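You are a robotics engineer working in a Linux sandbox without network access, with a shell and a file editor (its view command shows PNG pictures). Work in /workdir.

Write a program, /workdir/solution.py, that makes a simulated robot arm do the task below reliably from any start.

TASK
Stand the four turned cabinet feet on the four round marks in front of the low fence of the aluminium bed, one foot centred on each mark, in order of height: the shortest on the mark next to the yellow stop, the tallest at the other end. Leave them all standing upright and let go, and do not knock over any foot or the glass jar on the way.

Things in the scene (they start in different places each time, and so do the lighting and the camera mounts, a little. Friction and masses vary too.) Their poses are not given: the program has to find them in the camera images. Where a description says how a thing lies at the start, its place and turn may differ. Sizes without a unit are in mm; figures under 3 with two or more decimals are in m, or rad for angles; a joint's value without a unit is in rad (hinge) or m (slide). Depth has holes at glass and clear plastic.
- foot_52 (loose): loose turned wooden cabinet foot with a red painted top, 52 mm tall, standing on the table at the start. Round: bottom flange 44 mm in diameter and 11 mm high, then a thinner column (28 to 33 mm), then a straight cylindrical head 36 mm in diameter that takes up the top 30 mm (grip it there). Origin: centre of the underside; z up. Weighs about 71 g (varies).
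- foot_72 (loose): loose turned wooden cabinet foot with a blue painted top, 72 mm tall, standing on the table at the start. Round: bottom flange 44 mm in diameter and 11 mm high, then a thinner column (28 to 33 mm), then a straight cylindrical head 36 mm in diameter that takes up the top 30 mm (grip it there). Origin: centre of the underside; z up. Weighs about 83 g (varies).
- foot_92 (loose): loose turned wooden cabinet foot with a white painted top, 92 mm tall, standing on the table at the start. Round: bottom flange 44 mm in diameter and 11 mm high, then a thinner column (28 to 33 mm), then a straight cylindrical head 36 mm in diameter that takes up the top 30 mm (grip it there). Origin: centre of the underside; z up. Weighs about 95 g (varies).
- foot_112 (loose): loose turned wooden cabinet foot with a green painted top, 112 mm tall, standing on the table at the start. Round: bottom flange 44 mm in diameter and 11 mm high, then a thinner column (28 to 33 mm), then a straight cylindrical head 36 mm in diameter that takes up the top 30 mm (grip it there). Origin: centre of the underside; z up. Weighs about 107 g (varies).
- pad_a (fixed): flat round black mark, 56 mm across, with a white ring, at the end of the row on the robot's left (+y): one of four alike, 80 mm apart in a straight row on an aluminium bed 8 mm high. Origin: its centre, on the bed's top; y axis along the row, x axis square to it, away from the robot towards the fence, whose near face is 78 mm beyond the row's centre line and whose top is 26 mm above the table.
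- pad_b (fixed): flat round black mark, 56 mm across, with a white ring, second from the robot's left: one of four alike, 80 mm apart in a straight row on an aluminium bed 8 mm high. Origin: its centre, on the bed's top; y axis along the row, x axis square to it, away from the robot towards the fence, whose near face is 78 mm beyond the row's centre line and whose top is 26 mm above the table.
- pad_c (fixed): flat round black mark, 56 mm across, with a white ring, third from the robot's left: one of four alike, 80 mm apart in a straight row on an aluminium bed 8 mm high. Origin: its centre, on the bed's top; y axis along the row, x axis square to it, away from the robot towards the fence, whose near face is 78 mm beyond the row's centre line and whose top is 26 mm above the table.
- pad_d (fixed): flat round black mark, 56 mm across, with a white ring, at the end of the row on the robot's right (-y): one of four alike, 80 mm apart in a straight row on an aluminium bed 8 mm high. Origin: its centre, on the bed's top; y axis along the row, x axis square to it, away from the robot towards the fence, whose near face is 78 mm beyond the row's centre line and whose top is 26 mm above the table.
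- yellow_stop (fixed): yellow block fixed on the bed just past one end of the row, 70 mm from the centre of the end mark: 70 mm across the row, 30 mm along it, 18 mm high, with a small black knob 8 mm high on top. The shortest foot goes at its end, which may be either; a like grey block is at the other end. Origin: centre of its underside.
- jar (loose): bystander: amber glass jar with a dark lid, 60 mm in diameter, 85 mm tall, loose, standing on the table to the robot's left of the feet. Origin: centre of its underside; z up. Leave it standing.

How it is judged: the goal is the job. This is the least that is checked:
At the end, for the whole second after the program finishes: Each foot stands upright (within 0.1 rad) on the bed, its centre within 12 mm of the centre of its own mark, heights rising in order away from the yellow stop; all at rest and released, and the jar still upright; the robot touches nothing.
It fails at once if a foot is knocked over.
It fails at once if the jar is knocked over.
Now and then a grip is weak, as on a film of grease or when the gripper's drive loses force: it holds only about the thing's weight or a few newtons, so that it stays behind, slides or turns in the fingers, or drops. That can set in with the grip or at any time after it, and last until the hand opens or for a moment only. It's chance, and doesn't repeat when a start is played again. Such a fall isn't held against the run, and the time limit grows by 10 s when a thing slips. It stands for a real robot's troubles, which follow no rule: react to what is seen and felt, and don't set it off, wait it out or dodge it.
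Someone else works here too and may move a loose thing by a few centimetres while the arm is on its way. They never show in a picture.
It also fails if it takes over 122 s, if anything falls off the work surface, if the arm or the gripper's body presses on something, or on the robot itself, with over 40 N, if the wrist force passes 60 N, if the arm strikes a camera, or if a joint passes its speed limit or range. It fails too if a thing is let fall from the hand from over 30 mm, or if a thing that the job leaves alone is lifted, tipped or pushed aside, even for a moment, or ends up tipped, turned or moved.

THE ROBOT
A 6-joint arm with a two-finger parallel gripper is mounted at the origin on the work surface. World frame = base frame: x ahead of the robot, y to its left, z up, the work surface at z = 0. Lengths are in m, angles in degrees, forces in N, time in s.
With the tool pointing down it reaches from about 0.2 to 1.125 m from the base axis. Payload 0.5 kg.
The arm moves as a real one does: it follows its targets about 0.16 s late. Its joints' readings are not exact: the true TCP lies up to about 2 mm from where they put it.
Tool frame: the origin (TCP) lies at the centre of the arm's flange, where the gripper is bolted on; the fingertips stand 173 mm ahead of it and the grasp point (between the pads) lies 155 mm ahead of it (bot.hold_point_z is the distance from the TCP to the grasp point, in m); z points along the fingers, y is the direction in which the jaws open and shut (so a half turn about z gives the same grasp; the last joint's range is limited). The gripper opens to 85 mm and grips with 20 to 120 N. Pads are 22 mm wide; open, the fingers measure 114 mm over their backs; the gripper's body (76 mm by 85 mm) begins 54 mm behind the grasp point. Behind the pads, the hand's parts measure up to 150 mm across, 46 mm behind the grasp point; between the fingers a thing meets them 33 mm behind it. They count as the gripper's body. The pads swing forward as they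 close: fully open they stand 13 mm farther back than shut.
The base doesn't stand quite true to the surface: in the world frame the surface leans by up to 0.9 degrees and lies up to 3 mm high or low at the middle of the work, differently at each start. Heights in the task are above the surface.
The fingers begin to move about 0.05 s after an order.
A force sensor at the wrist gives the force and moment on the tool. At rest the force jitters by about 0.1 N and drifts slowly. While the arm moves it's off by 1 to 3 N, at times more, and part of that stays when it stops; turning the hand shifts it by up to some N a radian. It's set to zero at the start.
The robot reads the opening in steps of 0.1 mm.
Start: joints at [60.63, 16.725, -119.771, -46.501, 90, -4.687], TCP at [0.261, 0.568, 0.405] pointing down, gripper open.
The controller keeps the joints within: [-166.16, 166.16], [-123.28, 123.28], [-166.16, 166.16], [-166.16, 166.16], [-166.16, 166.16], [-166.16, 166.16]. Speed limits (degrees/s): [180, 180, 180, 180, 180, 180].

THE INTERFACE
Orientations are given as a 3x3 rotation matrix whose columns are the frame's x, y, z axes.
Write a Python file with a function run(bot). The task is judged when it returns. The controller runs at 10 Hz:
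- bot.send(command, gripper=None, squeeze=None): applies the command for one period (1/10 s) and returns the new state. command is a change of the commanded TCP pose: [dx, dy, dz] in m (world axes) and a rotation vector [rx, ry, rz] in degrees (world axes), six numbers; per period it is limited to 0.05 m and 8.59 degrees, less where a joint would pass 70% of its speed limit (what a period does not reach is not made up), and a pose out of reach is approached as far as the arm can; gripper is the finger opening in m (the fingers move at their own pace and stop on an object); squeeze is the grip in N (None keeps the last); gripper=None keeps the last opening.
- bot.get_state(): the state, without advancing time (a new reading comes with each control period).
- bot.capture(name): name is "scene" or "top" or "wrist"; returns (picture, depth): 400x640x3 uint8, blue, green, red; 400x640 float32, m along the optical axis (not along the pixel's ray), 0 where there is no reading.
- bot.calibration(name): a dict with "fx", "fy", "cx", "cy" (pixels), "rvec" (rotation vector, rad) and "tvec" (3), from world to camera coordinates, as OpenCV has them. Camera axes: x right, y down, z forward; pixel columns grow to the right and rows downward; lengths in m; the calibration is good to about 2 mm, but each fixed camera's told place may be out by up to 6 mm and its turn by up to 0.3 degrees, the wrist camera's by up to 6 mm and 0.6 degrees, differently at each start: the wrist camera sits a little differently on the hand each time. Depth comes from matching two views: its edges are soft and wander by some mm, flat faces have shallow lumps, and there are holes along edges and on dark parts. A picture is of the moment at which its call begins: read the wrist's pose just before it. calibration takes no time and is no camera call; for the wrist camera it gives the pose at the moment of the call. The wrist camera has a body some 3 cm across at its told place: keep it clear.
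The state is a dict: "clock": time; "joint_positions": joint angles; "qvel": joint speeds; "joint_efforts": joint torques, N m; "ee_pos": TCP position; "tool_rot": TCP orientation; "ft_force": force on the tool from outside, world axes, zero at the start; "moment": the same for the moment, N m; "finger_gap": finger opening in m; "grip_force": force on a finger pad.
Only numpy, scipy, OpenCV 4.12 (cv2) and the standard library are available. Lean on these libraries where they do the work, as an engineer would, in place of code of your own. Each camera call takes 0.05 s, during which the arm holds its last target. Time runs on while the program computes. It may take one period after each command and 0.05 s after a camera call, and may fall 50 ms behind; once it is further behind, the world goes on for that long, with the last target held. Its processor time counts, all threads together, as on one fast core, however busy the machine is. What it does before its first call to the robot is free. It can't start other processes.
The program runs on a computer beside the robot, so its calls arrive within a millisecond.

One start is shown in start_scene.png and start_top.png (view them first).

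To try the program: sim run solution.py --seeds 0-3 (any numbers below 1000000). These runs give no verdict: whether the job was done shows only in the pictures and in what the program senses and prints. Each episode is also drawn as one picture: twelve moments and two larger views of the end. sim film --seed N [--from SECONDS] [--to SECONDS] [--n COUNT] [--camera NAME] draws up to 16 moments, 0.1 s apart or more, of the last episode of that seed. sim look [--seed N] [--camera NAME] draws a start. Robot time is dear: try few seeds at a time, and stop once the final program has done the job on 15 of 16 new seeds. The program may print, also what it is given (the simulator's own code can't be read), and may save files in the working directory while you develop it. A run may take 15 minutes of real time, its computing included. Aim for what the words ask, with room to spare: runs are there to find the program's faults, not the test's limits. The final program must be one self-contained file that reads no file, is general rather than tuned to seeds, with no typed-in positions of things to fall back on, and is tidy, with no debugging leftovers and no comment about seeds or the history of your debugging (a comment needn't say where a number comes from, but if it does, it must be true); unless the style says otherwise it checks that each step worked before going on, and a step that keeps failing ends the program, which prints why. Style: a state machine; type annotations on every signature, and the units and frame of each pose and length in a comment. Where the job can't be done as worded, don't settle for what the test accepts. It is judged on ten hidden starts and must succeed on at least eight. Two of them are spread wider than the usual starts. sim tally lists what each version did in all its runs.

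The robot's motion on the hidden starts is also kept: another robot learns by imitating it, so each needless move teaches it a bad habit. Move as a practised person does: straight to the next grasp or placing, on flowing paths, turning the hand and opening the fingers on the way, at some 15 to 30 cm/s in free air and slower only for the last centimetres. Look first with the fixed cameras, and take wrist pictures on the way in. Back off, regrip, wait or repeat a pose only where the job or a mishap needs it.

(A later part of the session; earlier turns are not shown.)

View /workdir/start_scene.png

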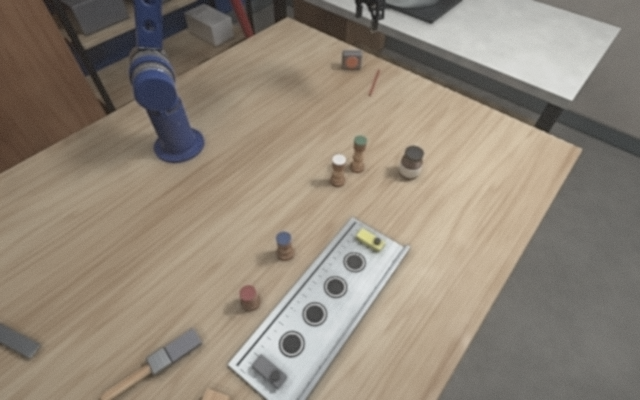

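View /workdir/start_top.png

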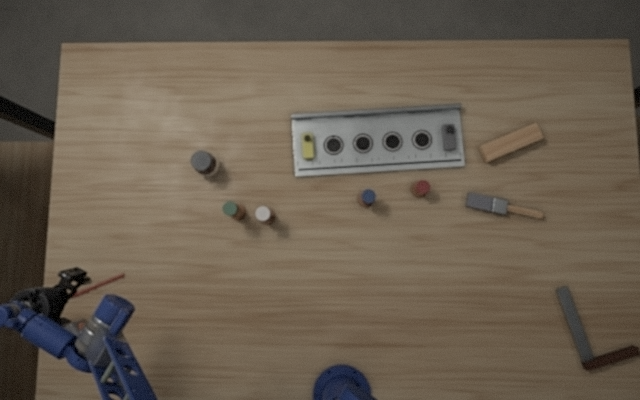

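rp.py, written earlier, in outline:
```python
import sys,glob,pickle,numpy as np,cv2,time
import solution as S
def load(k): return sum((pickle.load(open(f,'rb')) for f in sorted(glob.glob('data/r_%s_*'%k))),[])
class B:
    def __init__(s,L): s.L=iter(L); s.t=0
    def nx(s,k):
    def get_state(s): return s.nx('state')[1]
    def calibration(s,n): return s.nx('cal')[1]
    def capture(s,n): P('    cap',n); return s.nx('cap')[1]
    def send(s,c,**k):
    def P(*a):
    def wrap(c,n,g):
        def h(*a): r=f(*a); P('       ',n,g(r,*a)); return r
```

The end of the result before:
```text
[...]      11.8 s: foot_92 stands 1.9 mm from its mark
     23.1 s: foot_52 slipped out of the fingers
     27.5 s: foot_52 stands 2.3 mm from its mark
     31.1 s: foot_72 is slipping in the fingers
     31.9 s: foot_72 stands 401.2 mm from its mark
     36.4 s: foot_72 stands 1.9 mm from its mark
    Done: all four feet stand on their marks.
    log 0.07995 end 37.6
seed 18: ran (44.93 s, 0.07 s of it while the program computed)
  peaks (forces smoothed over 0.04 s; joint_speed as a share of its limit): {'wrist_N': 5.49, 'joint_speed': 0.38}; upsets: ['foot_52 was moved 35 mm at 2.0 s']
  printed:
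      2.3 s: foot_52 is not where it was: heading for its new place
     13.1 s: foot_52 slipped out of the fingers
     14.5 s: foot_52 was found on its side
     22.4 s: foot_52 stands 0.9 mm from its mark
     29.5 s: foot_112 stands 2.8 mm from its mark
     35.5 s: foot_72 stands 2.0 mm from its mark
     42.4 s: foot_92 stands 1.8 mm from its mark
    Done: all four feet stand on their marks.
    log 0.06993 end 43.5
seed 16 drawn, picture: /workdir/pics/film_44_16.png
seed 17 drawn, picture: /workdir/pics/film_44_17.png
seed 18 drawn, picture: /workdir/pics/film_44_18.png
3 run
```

```bash
cd /workdir; sed -n 1,85p solution.py; sed -n '/^class State/,$p' solution.py
```

```bash
cd /workdir; cat > t7.py <<'E'
import rp; from rp import *
rp.P=lambda *a:None
j=S.Job(B(load('0.07995'))); j.survey(); sc=j.scene; rng=np.random.default_rng(0); R=[]; fails=0
for it in range(150):
    while 1:
        p=rng.uniform([.28,-.3],[.6,.4],(5,2)); p[0]=p[3]+rng.uniform(.05,.09)*S.heading(rng.uniform(0,7))[:2]
        d=S.distance(p[:,None],p)+np.eye(5)
        if d.min()>.05 and d[4].min()>.065 and all(sc.padded_relief[S.cells(p+o)].max()==0 for o in([.012,0],[0,.012],[0,-.012])): break
    for k in range(4): sc.feet[k]=S.Foot(S.FOOT_HEIGHTS[k],np.r_[p[k],sc.ground(p[k])+S.FOOT_HEIGHTS[k]-.015],S.UP)
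    sc.jar=np.r_[p[4],.085]; j.arm.target=j.home.copy(); j.grip=None
    try:
      for n in range(8):
        t=time.time()
        if j.choose() is S.State.CHECK: break
        g=j.grasp_pose(); a=np.array(S.pace(j.empty_path(g),np.zeros(3),0)); t=time.time()-t
        c1=sc.clearance(S.posed(S.OPEN_HAND,a),j.rank).min(); turn=abs(g[3]-j.arm.target[3]); j.arm.target=g
        j.grip=S.Foot(S.FOOT_HEIGHTS[j.rank],np.zeros(3),-S.UP); j.spot=sc.mark(j.rank)
        h=j.best_pose(j.standing_poses(g[3]+S.YAW_CHOICES)); sh=np.vstack([S.hand_shape(.036),S.load_shape(j.grip)])
        b=np.array(S.pace(S.plan_arch(g,h,sh,sc,j.rank),np.zeros(3),.015))
        R.append([c1*1e3,sc.clearance(S.posed(sh,b),j.rank).min()*1e3,a[:,2].max()*1e3*(n>0),(b[:,2].max()-g[2])*1e3,np.degrees(turn),np.degrees(abs(h[3]-g[3])),t*1e3])
        sc.feet[j.rank]=S.Foot(j.grip.height,h[:3],S.UP); j.grip=None; j.arm.target=h
    except S.Failure as e: fails+=1; print(e,p*1e3)
print(fails,'reachclear carryclear reachtop lift turn1 turn2 ms'); print(np.percentile(R,[0,5,50,90,98,100],axis=0))
E
python3 t7.py
```

```text
"""Stand four cabinet feet on their marks, in order of height from the yellow stop.

Units: m, rad, N and s, unless a comment says otherwise.
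World frame: the robot's base frame (x ahead, y left, z up).
Hand frame: the tool's axes (z along the fingers, y across the jaws), origin at the grasp point.
A pose is [x, y, z, yaw, pitch]: the grasp point (m, world), the heading of the hand's x axis
about world z (rad) and the hand's lean about its jaw axis (rad, 0 = pointing down).
"""
from __future__ import annotations

import itertools
from collections import Counter
from dataclasses import dataclass
from enum import Enum, auto
from typing import Any, Callable, Iterator

import cv2
import numpy as np
from scipy import ndimage
from scipy.interpolate import BSpline, make_interp_spline
from scipy.optimize import least_squares, linprog
from scipy.spatial import KDTree
from scipy.spatial.transform import Rotation

Array = np.ndarray
UP = np.array([0.0, 0.0, 1.0])  # world

# The things: sizes in m, each in its own frame.
FOOT_HEIGHTS = (0.052, 0.072, 0.092, 0.112)
HEAD_RADIUS, HEAD_LENGTH = 0.018, 0.030
FLANGE_RADIUS, FLANGE_LENGTH = 0.022, 0.011
COLUMN_RADIUS = 0.015
JAR_RADIUS, JAR_HEIGHT = 0.030, 0.085
MARK_RADIUS, MARK_PITCH = 0.028, 0.080
MARK_RING = (0.0205, 0.0235)  # inner and outer radius of the white ring
MARK_PLACES = MARK_PITCH * (np.arange(4) - 1.5)  # along the row, from its centre
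STOP_PLACE = MARK_PLACES[-1] + 0.070  # along the row, from its centre
BED_HEIGHT = 0.008
BED_HALF_LENGTH, BED_FRONT, BED_BACK = 0.228, 0.075, 0.090  # from the row's centre

# The part of the table that is searched (m, world x and y) and the cell of its maps (m).
AREA_LOW, AREA_HIGH = np.array([0.16, -0.62]), np.array([0.92, 0.62])
CELL = 0.002
MAP_SHAPE = tuple(np.round((AREA_HIGH - AREA_LOW) / CELL).astype(int))

# The arm's links (m), fitted to its joint and TCP readings.
SHOULDER_HEIGHT, UPPER_ARM, FOREARM = 0.2419, 0.5574, 0.4589
WRIST_LINK, WRIST_OFFSET, WRIST_TO_GRASP = 0.1466, 0.0511, 0.1928
JOINT_RANGE = np.radians([[-160, -117, -158, -158, 18, -159], [160, 117, -15, 158, 162, 159]])  # rad, as used

# The gripper: m, hand frame.
PAD_HALF_WIDTH = 0.011
OPEN_PAD_REAR = -0.032  # z of the pads' rear ends when fully open
TIP_REACH = 0.018  # z of the fingertips when shut
OPEN_GAP = 0.072  # opening for reaching round a head
CLEAR_GAP = 0.046  # opening at which a head is free
EMPTY_GAP = 0.026  # opening below which no foot is held
SQUEEZE, WEAK_GRIP = 40.0, 15.0  # N on a pad: as ordered, and where the grip is failing

# Motion.
PERIOD = 0.1  # s
CRUISE_SPEED, TOUCH_SPEED = 0.29, 0.015  # m/s
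JOINT_SPEED = np.radians(100)  # rad/s
ACCELERATION, FINAL_BRAKING, HARD_BRAKING = 0.7, 0.3, 1.3  # m/s^2
YAW_LENGTH, PITCH_LENGTH = 0.22, 0.40  # m of path that a turn of one rad counts as
SIDE_MARGIN, TOP_MARGIN = 0.018, 0.011  # m kept beside and above things on the way
ROOM_WANTED = 0.025  # m between the open hand and its neighbours
SMALL_SHIFT = 0.008  # m, a level move that fits inside the open fingers
HOVER = 0.002  # m above the ground, where feeling for it begins
LOOKOUT_LEVEL = 0.19  # m, world z of the grasp point with the hand above everything
YAW_CHOICES = np.radians(np.arange(-180, 181, 6))  # rad, from the present yaw
FALLEN_LEANS = np.radians(np.arange(15, 71, 5))  # rad, pitches for taking a fallen foot

# Watching and checking.
LOOK_PERIODS = 3  # periods between wrist pictures
LOOK_RANGE = 0.20  # m, level distance within which the wrist camera watches a foot
FIXED_SLACK = 0.012  # m, the least move the fixed cameras are trusted to tell
PLACE_TOLERANCE = 0.007  # m from the mark's centre
SLIDE_LIMIT = 0.008  # m along the foot
LEAN_TOLERANCE = np.radians(5)  # rad from upright
TOUCH_FORCE, BUMP_FORCE = 1.5, 12.0  # N
MAX_TRIES = 10  # of one state for one foot


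class Failure(Exception):
class State(Enum):
    SURVEY = auto()
    CHOOSE = auto()
    REACH = auto()
    GRASP = auto()
    CARRY = auto()
    SET_DOWN = auto()
    RELEASE = auto()
    SEARCH = auto()
    CHECK = auto()
    DONE = auto()


class Job:
    """The state machine: each state's method does one step, checks it and names the next state."""

    scene: Scene  # set by the survey
    wrist_shift: Array  # m, hand frame: the wrist camera's mounting error, set by the survey

    def __init__(self, bot: Any) -> None:
        self.bot = bot
        self.arm = Arm(bot)
        self.home = self.arm.target.copy()  # a pose that hides nothing from the fixed cameras
        self.rank = 0  # the foot being worked on
        self.grip: Foot | None = None  # that foot in the hand frame, while it is held
        self.spot = np.zeros(3)  # m, world: where it is to be stood
        self.free_force = 0.0  # N, world z: on the wrist just before the grasp
        self.visits: Counter[tuple[State, int]] = Counter()

    def run(self) -> None:
        steps = {State.SURVEY: self.survey, State.CHOOSE: self.choose, State.REACH: self.reach,
                 State.GRASP: self.grasp, State.CARRY: self.carry, State.SET_DOWN: self.set_down,
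                 State.RELEASE: self.release, State.SEARCH: self.search, State.CHECK: self.check}
        state = State.SURVEY
        while state is not State.DONE:
            self.visits[state, self.rank] += 1
            if self.visits[state, self.rank] > MAX_TRIES:
                raise Failure(f"{self.foot.name} is not in place after {MAX_TRIES} tries of {state.name}")
            state = steps[state]()

    @property
    def foot(self) -> Foot:
        """The foot being worked on (world)."""
        if self.grip is None:
            return self.scene.feet[self.rank]
        return Foot(self.grip.height, self.arm.to_world(self.grip.head), self.arm.state["tool_rot"] @ self.grip.axis)

    @property
    def slipping(self) -> bool:
        """Whether the grip feels weak or the head has slid towards the fingertips."""
        return bool(self.arm.state["grip_force"] < WEAK_GRIP or -self.grip.head @ self.grip.axis > SLIDE_LIMIT)

    @property
    def holding(self) -> bool:
        return bool(self.arm.state["finger_gap"] > EMPTY_GAP)

    def report(self, event: str) -> None:
        print(f"{self.arm.state['clock']:5.1f} s: {self.foot.name} {event}")

    # Looking

    def view(self, camera: str) -> View:
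        """A new picture, with the camera's place corrected."""
        self.arm.state = self.bot.get_state()
        shifts = {"wrist": self.arm.state["tool_rot"] @ self.wrist_shift, "top": self.scene.drift,
                  "scene": self.scene.drift + self.scene.side_shift}  # m, world
        return View(self.bot, camera, shifts[camera])

    def hand_points(self) -> Array:
        """Points (m, world) on the hand and on the foot it holds."""
        points = hand_shape(self.arm.state["finger_gap"])
        if self.grip:
            rim, lengths = load_shape(self.grip), np.linspace(0, self.grip.height, 8)
            points = np.vstack([points, *(np.vstack([rim, self.grip.base]) + s * self.grip.axis for s in lengths)])
        return self.arm.to_world(points)

    def look(self, *cameras: str) -> set[int]:
        """Update the scene from these cameras; return the ranks seen standing."""
        return set().union(*(self.scene.update(self.view(camera), self.hand_points()) for camera in cameras))

    def spot_foot(self, camera: str, anywhere: bool = False) -> bool:
        """Look for the foot being worked on and note where it is; `anywhere`: even newly fallen."""
        scene, view = self.scene, self.view(camera)
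        if camera == "wrist":
            scene.level_with(view, self.foot.head)
            scene.align_with(view)
        if self.rank in scene.update(view, self.hand_points()):
            return True
        found = scene.find_fallen(view, self.rank, self.hand_points()) if anywhere else None
        if not found and camera == "wrist":
            found = scene.track(view, self.rank, self.hand_points())
        if found:
            scene.feet[self.rank] = found
        return found is not None

    def measure_grip(self, view: View) -> None:
        """Update how the foot sits in the fingers, if a wrist view shows that it has moved in them."""
        grip = self.grip
        points = view.points[::2, ::2][view.solid[::2, ::2]]
        points = self.arm.to_hand(points[points[:, 2] > self.scene.ground(points) + 0.010])
        points = points[np.abs(points[:, 1]) < 0.012]
        points = points[grip.gaps(points) < 0.012]
        if len(points) < 60:
            return
        fitted, share = fit_foot(points, grip, [0, 2, 3, 5])  # the jaws leave no play along y
        moved = np.linalg.norm(fitted.head - grip.head) > 0.004 or fitted.axis @ grip.axis < np.cos(LEAN_TOLERANCE)
        if share > 0.6 and moved:
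            self.grip = fitted

    def way_blocked(self, ahead: list[Array], shape: Array, planned: Array) -> bool:
        """Whether a thing has left the `planned` posts (m, world) for the way of the poses ahead.

        Where the shape (m, hand frame) is about to pass close to something, the scene camera looks too.
        """
        if not ahead:
            return False
        scene, points = self.scene, posed(shape, np.array(ahead))
        if len(ahead) % 6 == 2 and len(ahead) > 6 and scene.clearance(points[:10], self.rank).min() < 0.05:
            self.look("scene")
        posts = scene.posts(self.rank)
        moved = posts[distance(posts[:, None], planned).min(axis=1) > FIXED_SLACK]
        return len(moved) > 0 and bool(post_gaps(points, moved).min() < TOP_MARGIN)

    # Choosing poses

    def best_pose(self, poses: Array, extra: Array | float = 0.0) -> Array | None:
        """The pose in reach that leaves the open hand room for the least turning plus `extra` (rad), if any."""
        points = posed(hand_shape(OPEN_GAP), poses)
        room, headroom = self.scene.clearance(points, self.rank), self.scene.headroom(points)
        joints, wrist = arm_posture(poses)
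        passed = arm_posture(np.linspace(self.arm.target, poses, 7)[1:].reshape(-1, 5))[0].reshape(6, -1, 6)
        twist = np.abs(poses[:, 3] - joints[:, 0])  # rad, the hand's yaw from the arm's bearing
        cost = (np.abs(poses[:, 3] - self.arm.target[3]) + 0.2 * twist + extra
                + 120 * (ROOM_WANTED - room).clip(0) + 200 * (0.004 - headroom).clip(0))
        possible = ((room > 0.003) & (headroom > -0.003) & (twist < np.pi)
                    & np.all((passed > JOINT_RANGE[0]) & (passed < JOINT_RANGE[1]), axis=(0, 2))
                    & (self.scene.headroom(wrist) > 0.08) & (self.scene.clearance(wrist, self.rank) > 0.08))
        cost[~possible] = np.inf
        return poses[np.argmin(cost)] if np.isfinite(cost).any() else None

    def grasp_point(self) -> Array:
        """Where (m, world) to hold the foot: its head, high enough to keep the tips off the ground."""
        return self.foot.head + UP * (0.0 if self.foot.upright else 0.006)

    def grasp_pose(self) -> Array | None:
        """From above for a standing foot; leaning over the head of a fallen one, to turn it upright."""
        foot, point = self.foot, self.grasp_point()
        if foot.upright:
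            return self.best_pose(np.array([(*point, yaw, 0.0) for yaw in self.arm.target[3] + YAW_CHOICES]))
        yaw = np.arctan2(foot.axis[1], foot.axis[0])
        poses = np.array([(*point, yaw + turns * np.pi, (-1) ** turns * lean)
                          for turns in range(-2, 3) for lean in FALLEN_LEANS])
        stood = np.zeros_like(poses)  # the same holds, with the foot upright at the world's origin
        stood[:, 2] = foot.height - HEAD_LENGTH / 2
        stood[:, 4] = poses[:, 4] - np.sign(poses[:, 4]) * np.arccos(foot.axis[2])
        headroom = posed(OPEN_HAND, stood)[..., 2].min(axis=1)
        return self.best_pose(poses, 2 * np.abs(poses[:, 4] + stood[:, 4]) + 200 * (0.015 - headroom).clip(0))

    def standing_poses(self, yaws: Array) -> Array:
        """Poses at these yaws (rad, world) that hold the foot upright just over its spot."""
        lean = np.arctan2(-self.grip.axis[0], -self.grip.axis[2])
        poses = np.zeros((len(yaws), 5))
        poses[:, 3], poses[:, 4] = yaws, lean if abs(lean) > LEAN_TOLERANCE else 0.0
        head = np.r_[self.spot[:2], self.scene.ground(self.spot) + HOVER + self.grip.height - HEAD_LENGTH / 2]
        poses[:, :3] = head - orientation(poses) @ self.grip.head
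        return poses

    def tour_length(self, order: tuple[int, ...]) -> float:
        """Path length (m) to place the feet in this order, with extra for things in the way."""
        places = {rank: foot.head[:2] for rank, foot in self.scene.feet.items()}
        here, length = self.arm.target[:2], 0.0
        for rank in order:
            start, mark = places.pop(rank), self.scene.mark(rank)[:2]
            gaps = distance(np.linspace(start, mark, 20)[:, None], np.array(list(places.values())))
            length += distance(here, start) + distance(start, mark)
            length += 4 * max(2 * FLANGE_RADIUS + SIDE_MARGIN - gaps.min(), 0)
            length += 2.0 * (gaps[-1].min() < 2 * FLANGE_RADIUS + 0.006)
            here = places[rank] = mark
        return float(length)

    def follow(self, path: Array, gap: float | None, end_speed: float,
               aim: Callable[[], Array] | None = None) -> Iterator[list[Array]]:
        """Move along a path of poses, yielding after each period the poses still ahead.

        The fingers go to `gap` m; the end is reached at `end_speed` m/s and eases over to `aim()` (m, world).
        """
        poses, offset = pace(path, self.arm.velocity, end_speed), np.zeros(5)
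        while poses:
            if aim:
                offset[:3] += (aim() - path[-1, :3] - offset[:3]) / min(len(poses), 2)
            self.arm.step(poses.pop(0) + offset, gap)
            yield poses

    def empty_path(self, goal: Array) -> Array:
        """Poses that take the open hand to a pose."""
        return plan_arch(self.arm.target, goal, OPEN_HAND, self.scene, None)

    def move_to(self, goal: Array) -> None:
        """Take the open hand to a pose in free air."""
        for _ in self.follow(self.empty_path(goal), OPEN_GAP, 0.0):
            pass

    def rise_to(self, level: float) -> None:
        """Raise the open hand until the grasp point is at least at z = `level` (m, world)."""
        if self.arm.target[2] < level:
            self.move_to(np.r_[self.arm.target[:2], level, self.arm.target[3:]])

    # States

    def survey(self) -> State:
        """Find everything with the fixed cameras, and the wrist camera's place from the fingers."""
        wrist, top, side = (View(self.bot, camera, np.zeros(3)) for camera in ("wrist", "top", "scene"))
        try:
            fingers = self.arm.to_hand(wrist.points[wrist.valid])
            self.wrist_shift = find_wrist_shift(fingers, self.arm.state["finger_gap"])
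            self.scene = Scene(top, side, self.hand_points())
        except Failure:
            if self.visits[State.SURVEY, self.rank] == MAX_TRIES:
                raise
            return State.SURVEY
        return State.CHOOSE

    def choose(self) -> State:
        """Pick the foot that begins the shortest tour and that the hand has room to take."""
        waiting = [rank for rank in self.scene.feet if not self.scene.placed(rank)]
        if not waiting:
            return State.CHECK
        tours = sorted(itertools.permutations(waiting), key=self.tour_length)
        for self.rank in dict.fromkeys(tour[0] for tour in tours):
            if self.grasp_pose() is not None:
                return State.REACH
        raise Failure(f"there is no room for the fingers round {self.foot.name}")

    def reach(self) -> State:
        """Bring the open fingers round the foot's head, watching it on the way in."""
        if self.scene.placed(self.rank) or (goal := self.grasp_pose()) is None:
            return State.CHOOSE
        posts, rest_force = self.scene.posts(self.rank), self.arm.state["ft_force"]
        for ahead in self.follow(self.empty_path(goal), OPEN_GAP, 0.0, self.grasp_point):
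            if np.linalg.norm(self.arm.state["ft_force"] - rest_force) > BUMP_FORCE:
                self.report("was not reached: the hand met something")
                self.rise_to(LOOKOUT_LEVEL)
                return State.SEARCH
            aim, closing_in = self.grasp_point(), len(ahead) <= LOOK_PERIODS + 1
            if len(ahead) % LOOK_PERIODS == 1 and distance(self.arm.pose, goal) < LOOK_RANGE:
                if not self.spot_foot("wrist") and len(ahead) == LOOK_PERIODS + 1:
                    self.report("is not under the hand")
                    return State.SEARCH
            if self.way_blocked(ahead, OPEN_HAND, posts):
                self.report("has a neighbour that moved: changing course")
                return State.REACH
            if distance(self.grasp_point(), aim) > SMALL_SHIFT * (1.5 if closing_in else 2):
                self.report("is not where it was: heading for its new place")
                return State.REACH
        self.arm.settle(np.r_[self.grasp_point(), goal[3:]])
        return State.GRASP

    def grasp(self) -> State:
        """Close the fingers, and check that they stopped on something as thick as the head."""
        arm, foot = self.arm, self.foot
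        self.free_force = arm.state["ft_force"][2]
        arm.step(arm.target, 0.0)
        self.grip = Foot(foot.height, arm.to_hand(foot.head) * [1, 0, 1], foot.axis @ arm.state["tool_rot"] * [1, 0, 1])
        self.grip.axis /= np.linalg.norm(self.grip.axis)
        self.look("top", "scene")
        for _ in range(15):
            before = arm.state["finger_gap"]
            arm.step(arm.target)
            if abs(arm.state["finger_gap"] - before) < 0.002:
                break
        if abs(arm.state["finger_gap"] - 2 * HEAD_RADIUS) < 0.004:
            return State.CARRY
        self.grip = None
        self.report("was missed by the fingers")
        return State.SEARCH

    def carry(self) -> State:
        """Take the foot to its mark, or to a free spot if the mark is blocked or the foot is sliding."""
        scene, yaws = self.scene, self.arm.target[3] + YAW_CHOICES
        self.spot = scene.mark(self.rank)
        goal = self.best_pose(self.standing_poses(yaws))
        sliding = self.slipping
        to_mark = (goal is not None and scene.mark_free(self.rank)
                   and not (sliding and distance(self.arm.target, self.spot) > 0.06))
        if not to_mark:
            self.arm.brake()
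            self.measure_grip(self.view("wrist"))
            self.spot = scene.free_spot(self.arm.target, self.rank, 0.045 if self.foot.upright else 0.09)
            if (goal := self.best_pose(self.standing_poses(yaws))) is None:
                raise Failure(f"there is no room to stand {self.foot.name} down")
        planned, posts = self.grip, scene.posts(self.rank)
        shape = np.vstack([hand_shape(2 * HEAD_RADIUS), load_shape(self.grip)])
        path = plan_arch(self.arm.target, goal, shape, scene, self.rank)
        for ahead in self.follow(path, None, TOUCH_SPEED, lambda: self.standing_poses(goal[3:4])[0, :3]):
            if not self.holding:
                return self.lose_foot()
            if ahead and len(ahead) % LOOK_PERIODS == 0:
                view = self.view("wrist")
                self.measure_grip(view)
                scene.level_with(view, self.spot)
                scene.align_with(view)
                scene.update(view, self.hand_points())
                if to_mark:
                    self.spot = scene.mark(self.rank)
            if (self.slipping and not sliding) or self.grip.axis @ planned.axis < np.cos(LEAN_TOLERANCE):
                self.report("is slipping in the fingers")
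                return State.CARRY
            if self.way_blocked(ahead, shape, posts):
                self.report("has a neighbour that moved: changing course")
                return State.CARRY
            if (distance(self.foot.base, self.spot) < SMALL_SHIFT
                    and self.arm.state["ft_force"][2] - self.free_force > BUMP_FORCE / 2):
                return State.RELEASE  # it has met the ground early
        return State.SET_DOWN

    def lose_foot(self) -> State:
        self.report("slipped out of the fingers")
        self.grip = None
        return State.SEARCH

    def set_down(self) -> State:
        """Lower the foot until the wrist feels the ground, or the foot is seen to rest on it."""
        arm = self.arm
        hanging = min(arm.state["ft_force"][2], self.free_force + 3.0)  # N, world z
        lowest = arm.target[2] - HOVER - 0.008  # m, world z
        while arm.target[2] > lowest:
            nudge = (0.4 * (self.spot - self.foot.head)[:2]).clip(-0.002, 0.002)  # m, world
            arm.step(arm.target + np.r_[nudge, -TOUCH_SPEED * PERIOD, 0, 0])
            if not self.holding:
                return self.lose_foot()
            if arm.state["ft_force"][2] - hanging > TOUCH_FORCE or (self.slipping and self.seen_grounded()):
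                return State.RELEASE
        return State.RELEASE if self.seen_grounded() else State.SET_DOWN

    def seen_grounded(self) -> bool:
        """Whether the wrist camera shows the held foot's underside down at the ground."""
        self.measure_grip(self.view("wrist"))
        return bool(self.foot.base[2] < self.scene.ground(self.spot) + HOVER)

    def release(self) -> State:
        """Stop pressing, open the fingers and check that the foot stays standing."""
        arm = self.arm
        self.scene.feet[self.rank] = Foot(self.grip.height, self.foot.head, UP)
        self.grip = None
        arm.open_fingers(np.r_[arm.target[:2], arm.pose[2], arm.target[3:]])
        if not self.spot_foot("wrist"):
            return State.SEARCH
        self.report(f"stands {1000 * distance(self.foot.head, self.scene.mark(self.rank)):.1f} mm from its mark")
        return State.CHOOSE

    def search(self) -> State:
        """Find the foot again: from where the hand is, then from above, then with the arm aside."""
        arm = self.arm
        arm.brake()
        arm.open_fingers(arm.target)
        if self.spot_foot("wrist") or self.rank in self.look("top", "scene"):
            return State.CHOOSE
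        self.rise_to(LOOKOUT_LEVEL)
        for _ in range(30):
            before = self.foot
            if any(self.spot_foot(camera, anywhere=True) for camera in ("wrist", "top", "scene")):
                if self.foot.upright or distance(self.foot.head, before.head) < 0.002:
                    self.report("was found standing" if self.foot.upright else "was found on its side")
                    return State.CHOOSE
                for _ in range(3):  # it may still be rolling
                    arm.step(arm.target)
            elif distance(arm.target, self.home) > SMALL_SHIFT:
                self.move_to(self.home)
            else:
                break
        raise Failure(f"{self.foot.name} is nowhere to be seen at rest")

    def check(self) -> State:
        """Lift the hand clear and see that every foot stands on its mark."""
        self.rise_to(LOOKOUT_LEVEL)
        seen = self.look("top", "scene", "wrist")
        if unseen := self.scene.feet.keys() - seen:
            self.rank = min(unseen)
            return State.SEARCH
        return State.DONE if all(map(self.scene.placed, seen)) else State.CHOOSE


def run(bot: Any) -> None:
    cv2.setNumThreads(1)
    cv2.cvtColor(np.zeros((1, 1, 3), np.float32), cv2.COLOR_BGR2Lab)  # builds OpenCV's colour tables
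    try:
        Job(bot).run()
        print("Done: all four feet stand on their marks.")
    except Failure as failure:
        print(f"Stopped: {failure}.")
```

```text
there is no room for the fingers round foot_72 [[ 417.4  374.9]
 [ 309.   106.2]
 [ 375.6  170.4]
 [ 343.8  359.5]
 [ 396.8 -226.2]]
there is no room for the fingers round foot_112 [[ 295.7 -104.1]
 [ 293.8  275.9]
 [ 412.9  280.9]
 [ 283.2  -44.5]
 [ 305.2  156.8]]
there is no room for the fingers round foot_72 [[ 357.   307.5]
 [ 325.2  169. ]
 [ 508.7 -183.1]
 [ 406.6  337.2]
 [ 459.6  104.8]]
there is no room for the fingers round foot_52 [[ 286.9   -8.7]
 [ 588.  -249.4]
 [ 440.   220.9]
 [ 336.7  -28.4]
 [ 300.1  208.1]]
there is no room for the fingers round foot_112 [[365.6 146.5]
 [507.5  22.2]
 [442.4 252.8]
 [309.7 105.1]
 [343.1 265.7]]
there is no room for the fingers round foot_92 [[ 471.2  106.1]
 [ 351.2   90.4]
 [ 283.9  199.1]
 [ 509.4  152.2]
 [ 475.6 -248.4]]
there is no room for the fingers round foot_112 [[ 317.2  -17.8]
 [ 575.6 -193.6]
 [ 468.8  187.4]
 [ 323.7  -81.2]
 [ 509.1  330.8]]
there is no room for the fingers round foot_92 [[ 483.2   78.4]
 [ 486.   208. ]
 [ 306.5  -53.1]
 [ 446.3   -1.3]
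 [ 293.  -164.2]]
there is no room for the fingers round foot_52 [[ 352.1   97.8]
 [ 514.5   64. ]
 [ 428.1  -99.3]
 [ 353.3  186.7]
 [ 502.6 -163.2]]
there is no room for the fingers round foot_52 [[ 277.8 -233.3]
 [ 440.3 -171.7]
 [ 374.7  102.1]
 [ 325.8 -290.4]
 [ 418.8  233.5]]
there is no room for the fingers round foot_112 [[352.  165.6]
 [403.5 127.8]
 [492.5 162.2]
 [307.1 107.3]
 [515.5 256.9]]
there is no room for the fingers round foot_112 [[ 303.1  -70.6]
 [ 515.9  302.3]
 [ 564.9   57.1]
 [ 329.1 -142. ]
 [ 425.1  296.3]]
there is no room for the fingers round foot_92 [[426.4 339.3]
 [509.3 -39.4]
 [347.6 -13.5]
 [420.5 396.7]
 [554.7 134.6]]
there is no room for the fingers round foot_52 [[ 292.9   75.3]
 [ 401.4  -71.2]
 [ 462.5  157.1]
 [ 338.    28.8]
 [ 597.5 -288.9]]
there is no room for the fingers round foot_92 [[334.9 351.7]
 [542.3  95.2]
 [319.3 149.3]
 [335.3 276.6]
 [497.9 357.9]]
there is no room for the fingers round foot_72 [[420.5  64. ]
 [332.8 -34. ]
 [284.2 279.4]
 [438.8   5.1]
 [472.6 295. ]]
there is no room for the fingers round foot_92 [[ 482.1  -25.4]
 [ 315.8  238.4]
 [ 286.5 -134.6]
 [ 558.6  -54.9]
 [ 578.4  350.6]]
there is no room for the fingers round foot_72 [[ 412.7   83.5]
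 [ 285.6 -209.1]
 [ 363.   309.1]
 [ 383.2   38.5]
 [ 314.3   96.7]]
there is no room for the fingers round foot_72 [[ 563.4 -113.6]
 [ 290.2   48.6]
 [ 385.9  -56.8]
 [ 587.  -185.6]
 [ 308.3  -86.4]]
there is no room for the fingers round foot_92 [[579.6  86.9]
 [477.4 116.2]
 [313.8 114.5]
 [522.5  75.2]
 [495.3 196.1]]
there is no room for the fingers round foot_112 [[ 413.6 -280.1]
 [ 306.7 -194.6]
 [ 320.   -38.7]
 [ 356.2 -296.9]
 [ 290.5  393. ]]
there is no room for the fingers round foot_52 [[ 280.9 -218.6]
 [ 505.9  -41.6]
 [ 438.8  259.3]
 [ 364.2 -201.8]
 [ 590.1  311.1]]
there is no room for the fingers round foot_92 [[ 508.4  299.4]
 [ 526.8  398.6]
 [ 305.2  195.1]
 [ 569.   326.1]
 [ 559.3 -104.9]]
there is no room for the fingers round foot_112 [[ 293.2  239.6]
 [ 382.4 -279.2]
 [ 504.3 -224.4]
 [ 295.6  159.2]
 [ 589.9 -255.1]]
there is no room for the fingers round foot_112 [[ 318.1   54.4]
 [ 342.1  382.6]
 [ 464.1 -207.8]
 [ 281.5  -13.7]
 [ 419.    73. ]]
there is no room for the fingers round foot_92 [[ 659.3 -237.8]
 [ 340.4  326.5]
 [ 329.1  -92.8]
 [ 594.8 -266.9]
 [ 548.3 -185.4]]
there is no room for the fingers round foot_72 [[ 431.2  150.4]
 [ 286.9 -144.1]
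 [ 346.6  324.6]
 [ 426.8  237.2]
 [ 570.   -24.8]]
there is no room for the fingers round foot_92 [[ 478.4  270. ]
 [ 547.5 -184.7]
 [ 326.6 -135.3]
 [ 555.3  235.2]
 [ 385.   353.5]]
there is no room for the fingers round foot_72 [[ 416.5 -133.1]
 [ 327.6 -222.8]
 [ 335.5  -12.8]
 [ 358.3 -139.9]
 [ 480.8 -216.4]]
there is no room for the fingers round foot_112 [[ 347.6  200.7]
 [ 447.7 -279.4]
 [ 583.7 -152.2]
 [ 306.9  124.2]
 [ 494.7  -75.4]]
there is no room for the fingers round foot_72 [[ 530.2  344.8]
 [ 282.9   13.8]
 [ 366.3  396.7]
 [ 465.1  320. ]
 [ 501.2 -236. ]]
there is no room for the fingers round foot_52 [[276.3  39. ]
 [480.6 363.6]
 [577.7  -4.8]
 [315.6  -6.3]
 [407.   50. ]]
there is no room for the fingers round foot_52 [[ 327.7  233.6]
 [ 399.7 -295. ]
 [ 572.1  288.6]
 [ 310.3  179.2]
 [ 437.4  275.3]]
there is no room for the fingers round foot_92 [[ 439.5  373.4]
 [ 373.9 -170. ]
 [ 342.9  -34.6]
 [ 387.6  358.8]
 [ 473.6  308.9]]
there is no room for the fingers round foot_112 [[ 273.6  -84.6]
 [ 337.9 -189.9]
 [ 482.5  162.4]
 [ 312.6 -116.4]
 [ 311.6  339.7]]
there is no room for the fingers round foot_92 [[ 516.2   50.6]
 [ 444.1 -267.1]
 [ 311.2 -103.8]
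 [ 551.2   -2.1]
 [ 367.7   74.4]]
there is no room for the fingers round foot_52 [[ 339.9  -16.6]
 [ 333.   101.9]
 [ 400.6 -272.4]
 [ 349.2   34.9]
 [ 369.   317.6]]
there is no room for the fingers round foot_72 [[443.3  86. ]
 [332.1 144.6]
 [343.8  -7.1]
 [519.2  48. ]
 [395.4 322.4]]
there is no room for the fingers round foot_92 [[ 339.6    3.6]
 [ 557.4 -205.9]
 [ 281.7   37.5]
 [ 423.6    6.6]
 [ 353.6  197.2]]
there is no room for the fingers round foot_72 [[ 239.1  211.6]
 [ 338.7  -93.2]
 [ 555.3   50.9]
 [ 308.5  210. ]
 [ 422.1 -242.1]]
there is no room for the fingers round foot_92 [[ 542.4  348. ]
 [ 491.3 -232.4]
 [ 314.   -18.1]
 [ 492.4  274.1]
 [ 553.2  -29.3]]
there is no room for the fingers round foot_92 [[520.3 -26.9]
 [527.8 157.1]
 [335.4   6.8]
 [467.4 -18.6]
 [565.7  85.6]]
there is no room for the fingers round foot_52 [[255.7 -44.9]
 [414.7 232.7]
 [474.1 -77.7]
 [309.7 -84.3]
 [343.1  81.7]]
there is no room for the fingers round foot_112 [[323.  -86.2]
 [416.4 -71. ]
 [523.1  70.4]
 [283.6 -12.5]
 [352.  116.8]]
there is no room for the fingers round foot_112 [[ 422.5  -55.6]
 [ 363.4   69.4]
 [ 284.1  291.4]
 [ 351.1  -84.6]
 [ 565.  -162.4]]
there is no room for the fingers round foot_52 [[265.5 190.3]
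 [493.4 126.8]
 [423.  258.1]
 [301.  132.2]
 [540.6 -45.8]]
there is no room for the fingers round foot_112 [[ 408.1   -5.3]
 [ 280.1 -270.7]
 [ 447.1 -160.7]
 [ 351.4    6.8]
 [ 457.3  219.7]]
there is no room for the fingers round foot_72 [[292.4 276.2]
 [321.9   3.4]
 [301.  376.7]
 [329.  314.8]
 [448.1 -78.7]]
there is no room for the fingers round foot_112 [[357.6 144.2]
 [504.5 300.5]
 [387.9 -48.4]
 [283.1 185.8]
 [555.9  -5.9]]
there is no room for the fingers round foot_52 [[ 290.3 -203.5]
 [ 576.6  348.8]
 [ 411.3   75. ]
 [ 301.5 -266.6]
 [ 451.  -139. ]]
there is no room for the fingers round foot_92 [[484.3  52.6]
 [383.2 384.3]
 [303.5 -62.8]
 [420.6  36.9]
 [455.5 179.5]]
there is no room for the fingers round foot_92 [[522.1 285.8]
 [440.3 308.4]
 [306.9 -15.3]
 [572.2 281.2]
 [516.3 197.4]]
there is no room for the fingers round foot_92 [[ 362.9  272.5]
 [ 532.5  -29.1]
 [ 301.8 -103.4]
 [ 330.9  205.5]
 [ 454.5 -193.6]]
there is no room for the fingers round foot_112 [[ 366.7  -25.5]
 [ 503.3 -164.2]
 [ 305.2  367. ]
 [ 338.6  -80.6]
 [ 410.4  271.9]]
there is no room for the fingers round foot_72 [[ 544.2  -86.5]
 [ 294.1   73.5]
 [ 505.3   26.6]
 [ 559.2  -33.1]
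 [ 506.2 -181.9]]
there is no room for the fingers round foot_112 [[ 263.7  -56.9]
 [ 497.1  255. ]
 [ 561.2 -256.6]
 [ 285.9 -109.9]
 [ 385.3 -112.3]]
there is no room for the fingers round foot_52 [[337.7 -60.6]
 [325.3 350.1]
 [300.3 246. ]
 [403.8 -94.4]
 [551.9 274.6]]
57 reachclear carryclear reachtop lift turn1 turn2 ms
[[-18.    4.    0.   17.9   0.    0.    7.1]
 [-18.    9.6   0.   19.5   0.    0.    7.4]
 [-18.   18.8 151.8  24.9   0.    0.    8.8]
 [ 47.9  44.9 172.2  76.6  36.   18.   11.5]
 [213.3 122.8 177.2 114.1  66.   30.   14.4]
 [376.6 245.9 178.3 129.1  96.   42.   19.6]]
```

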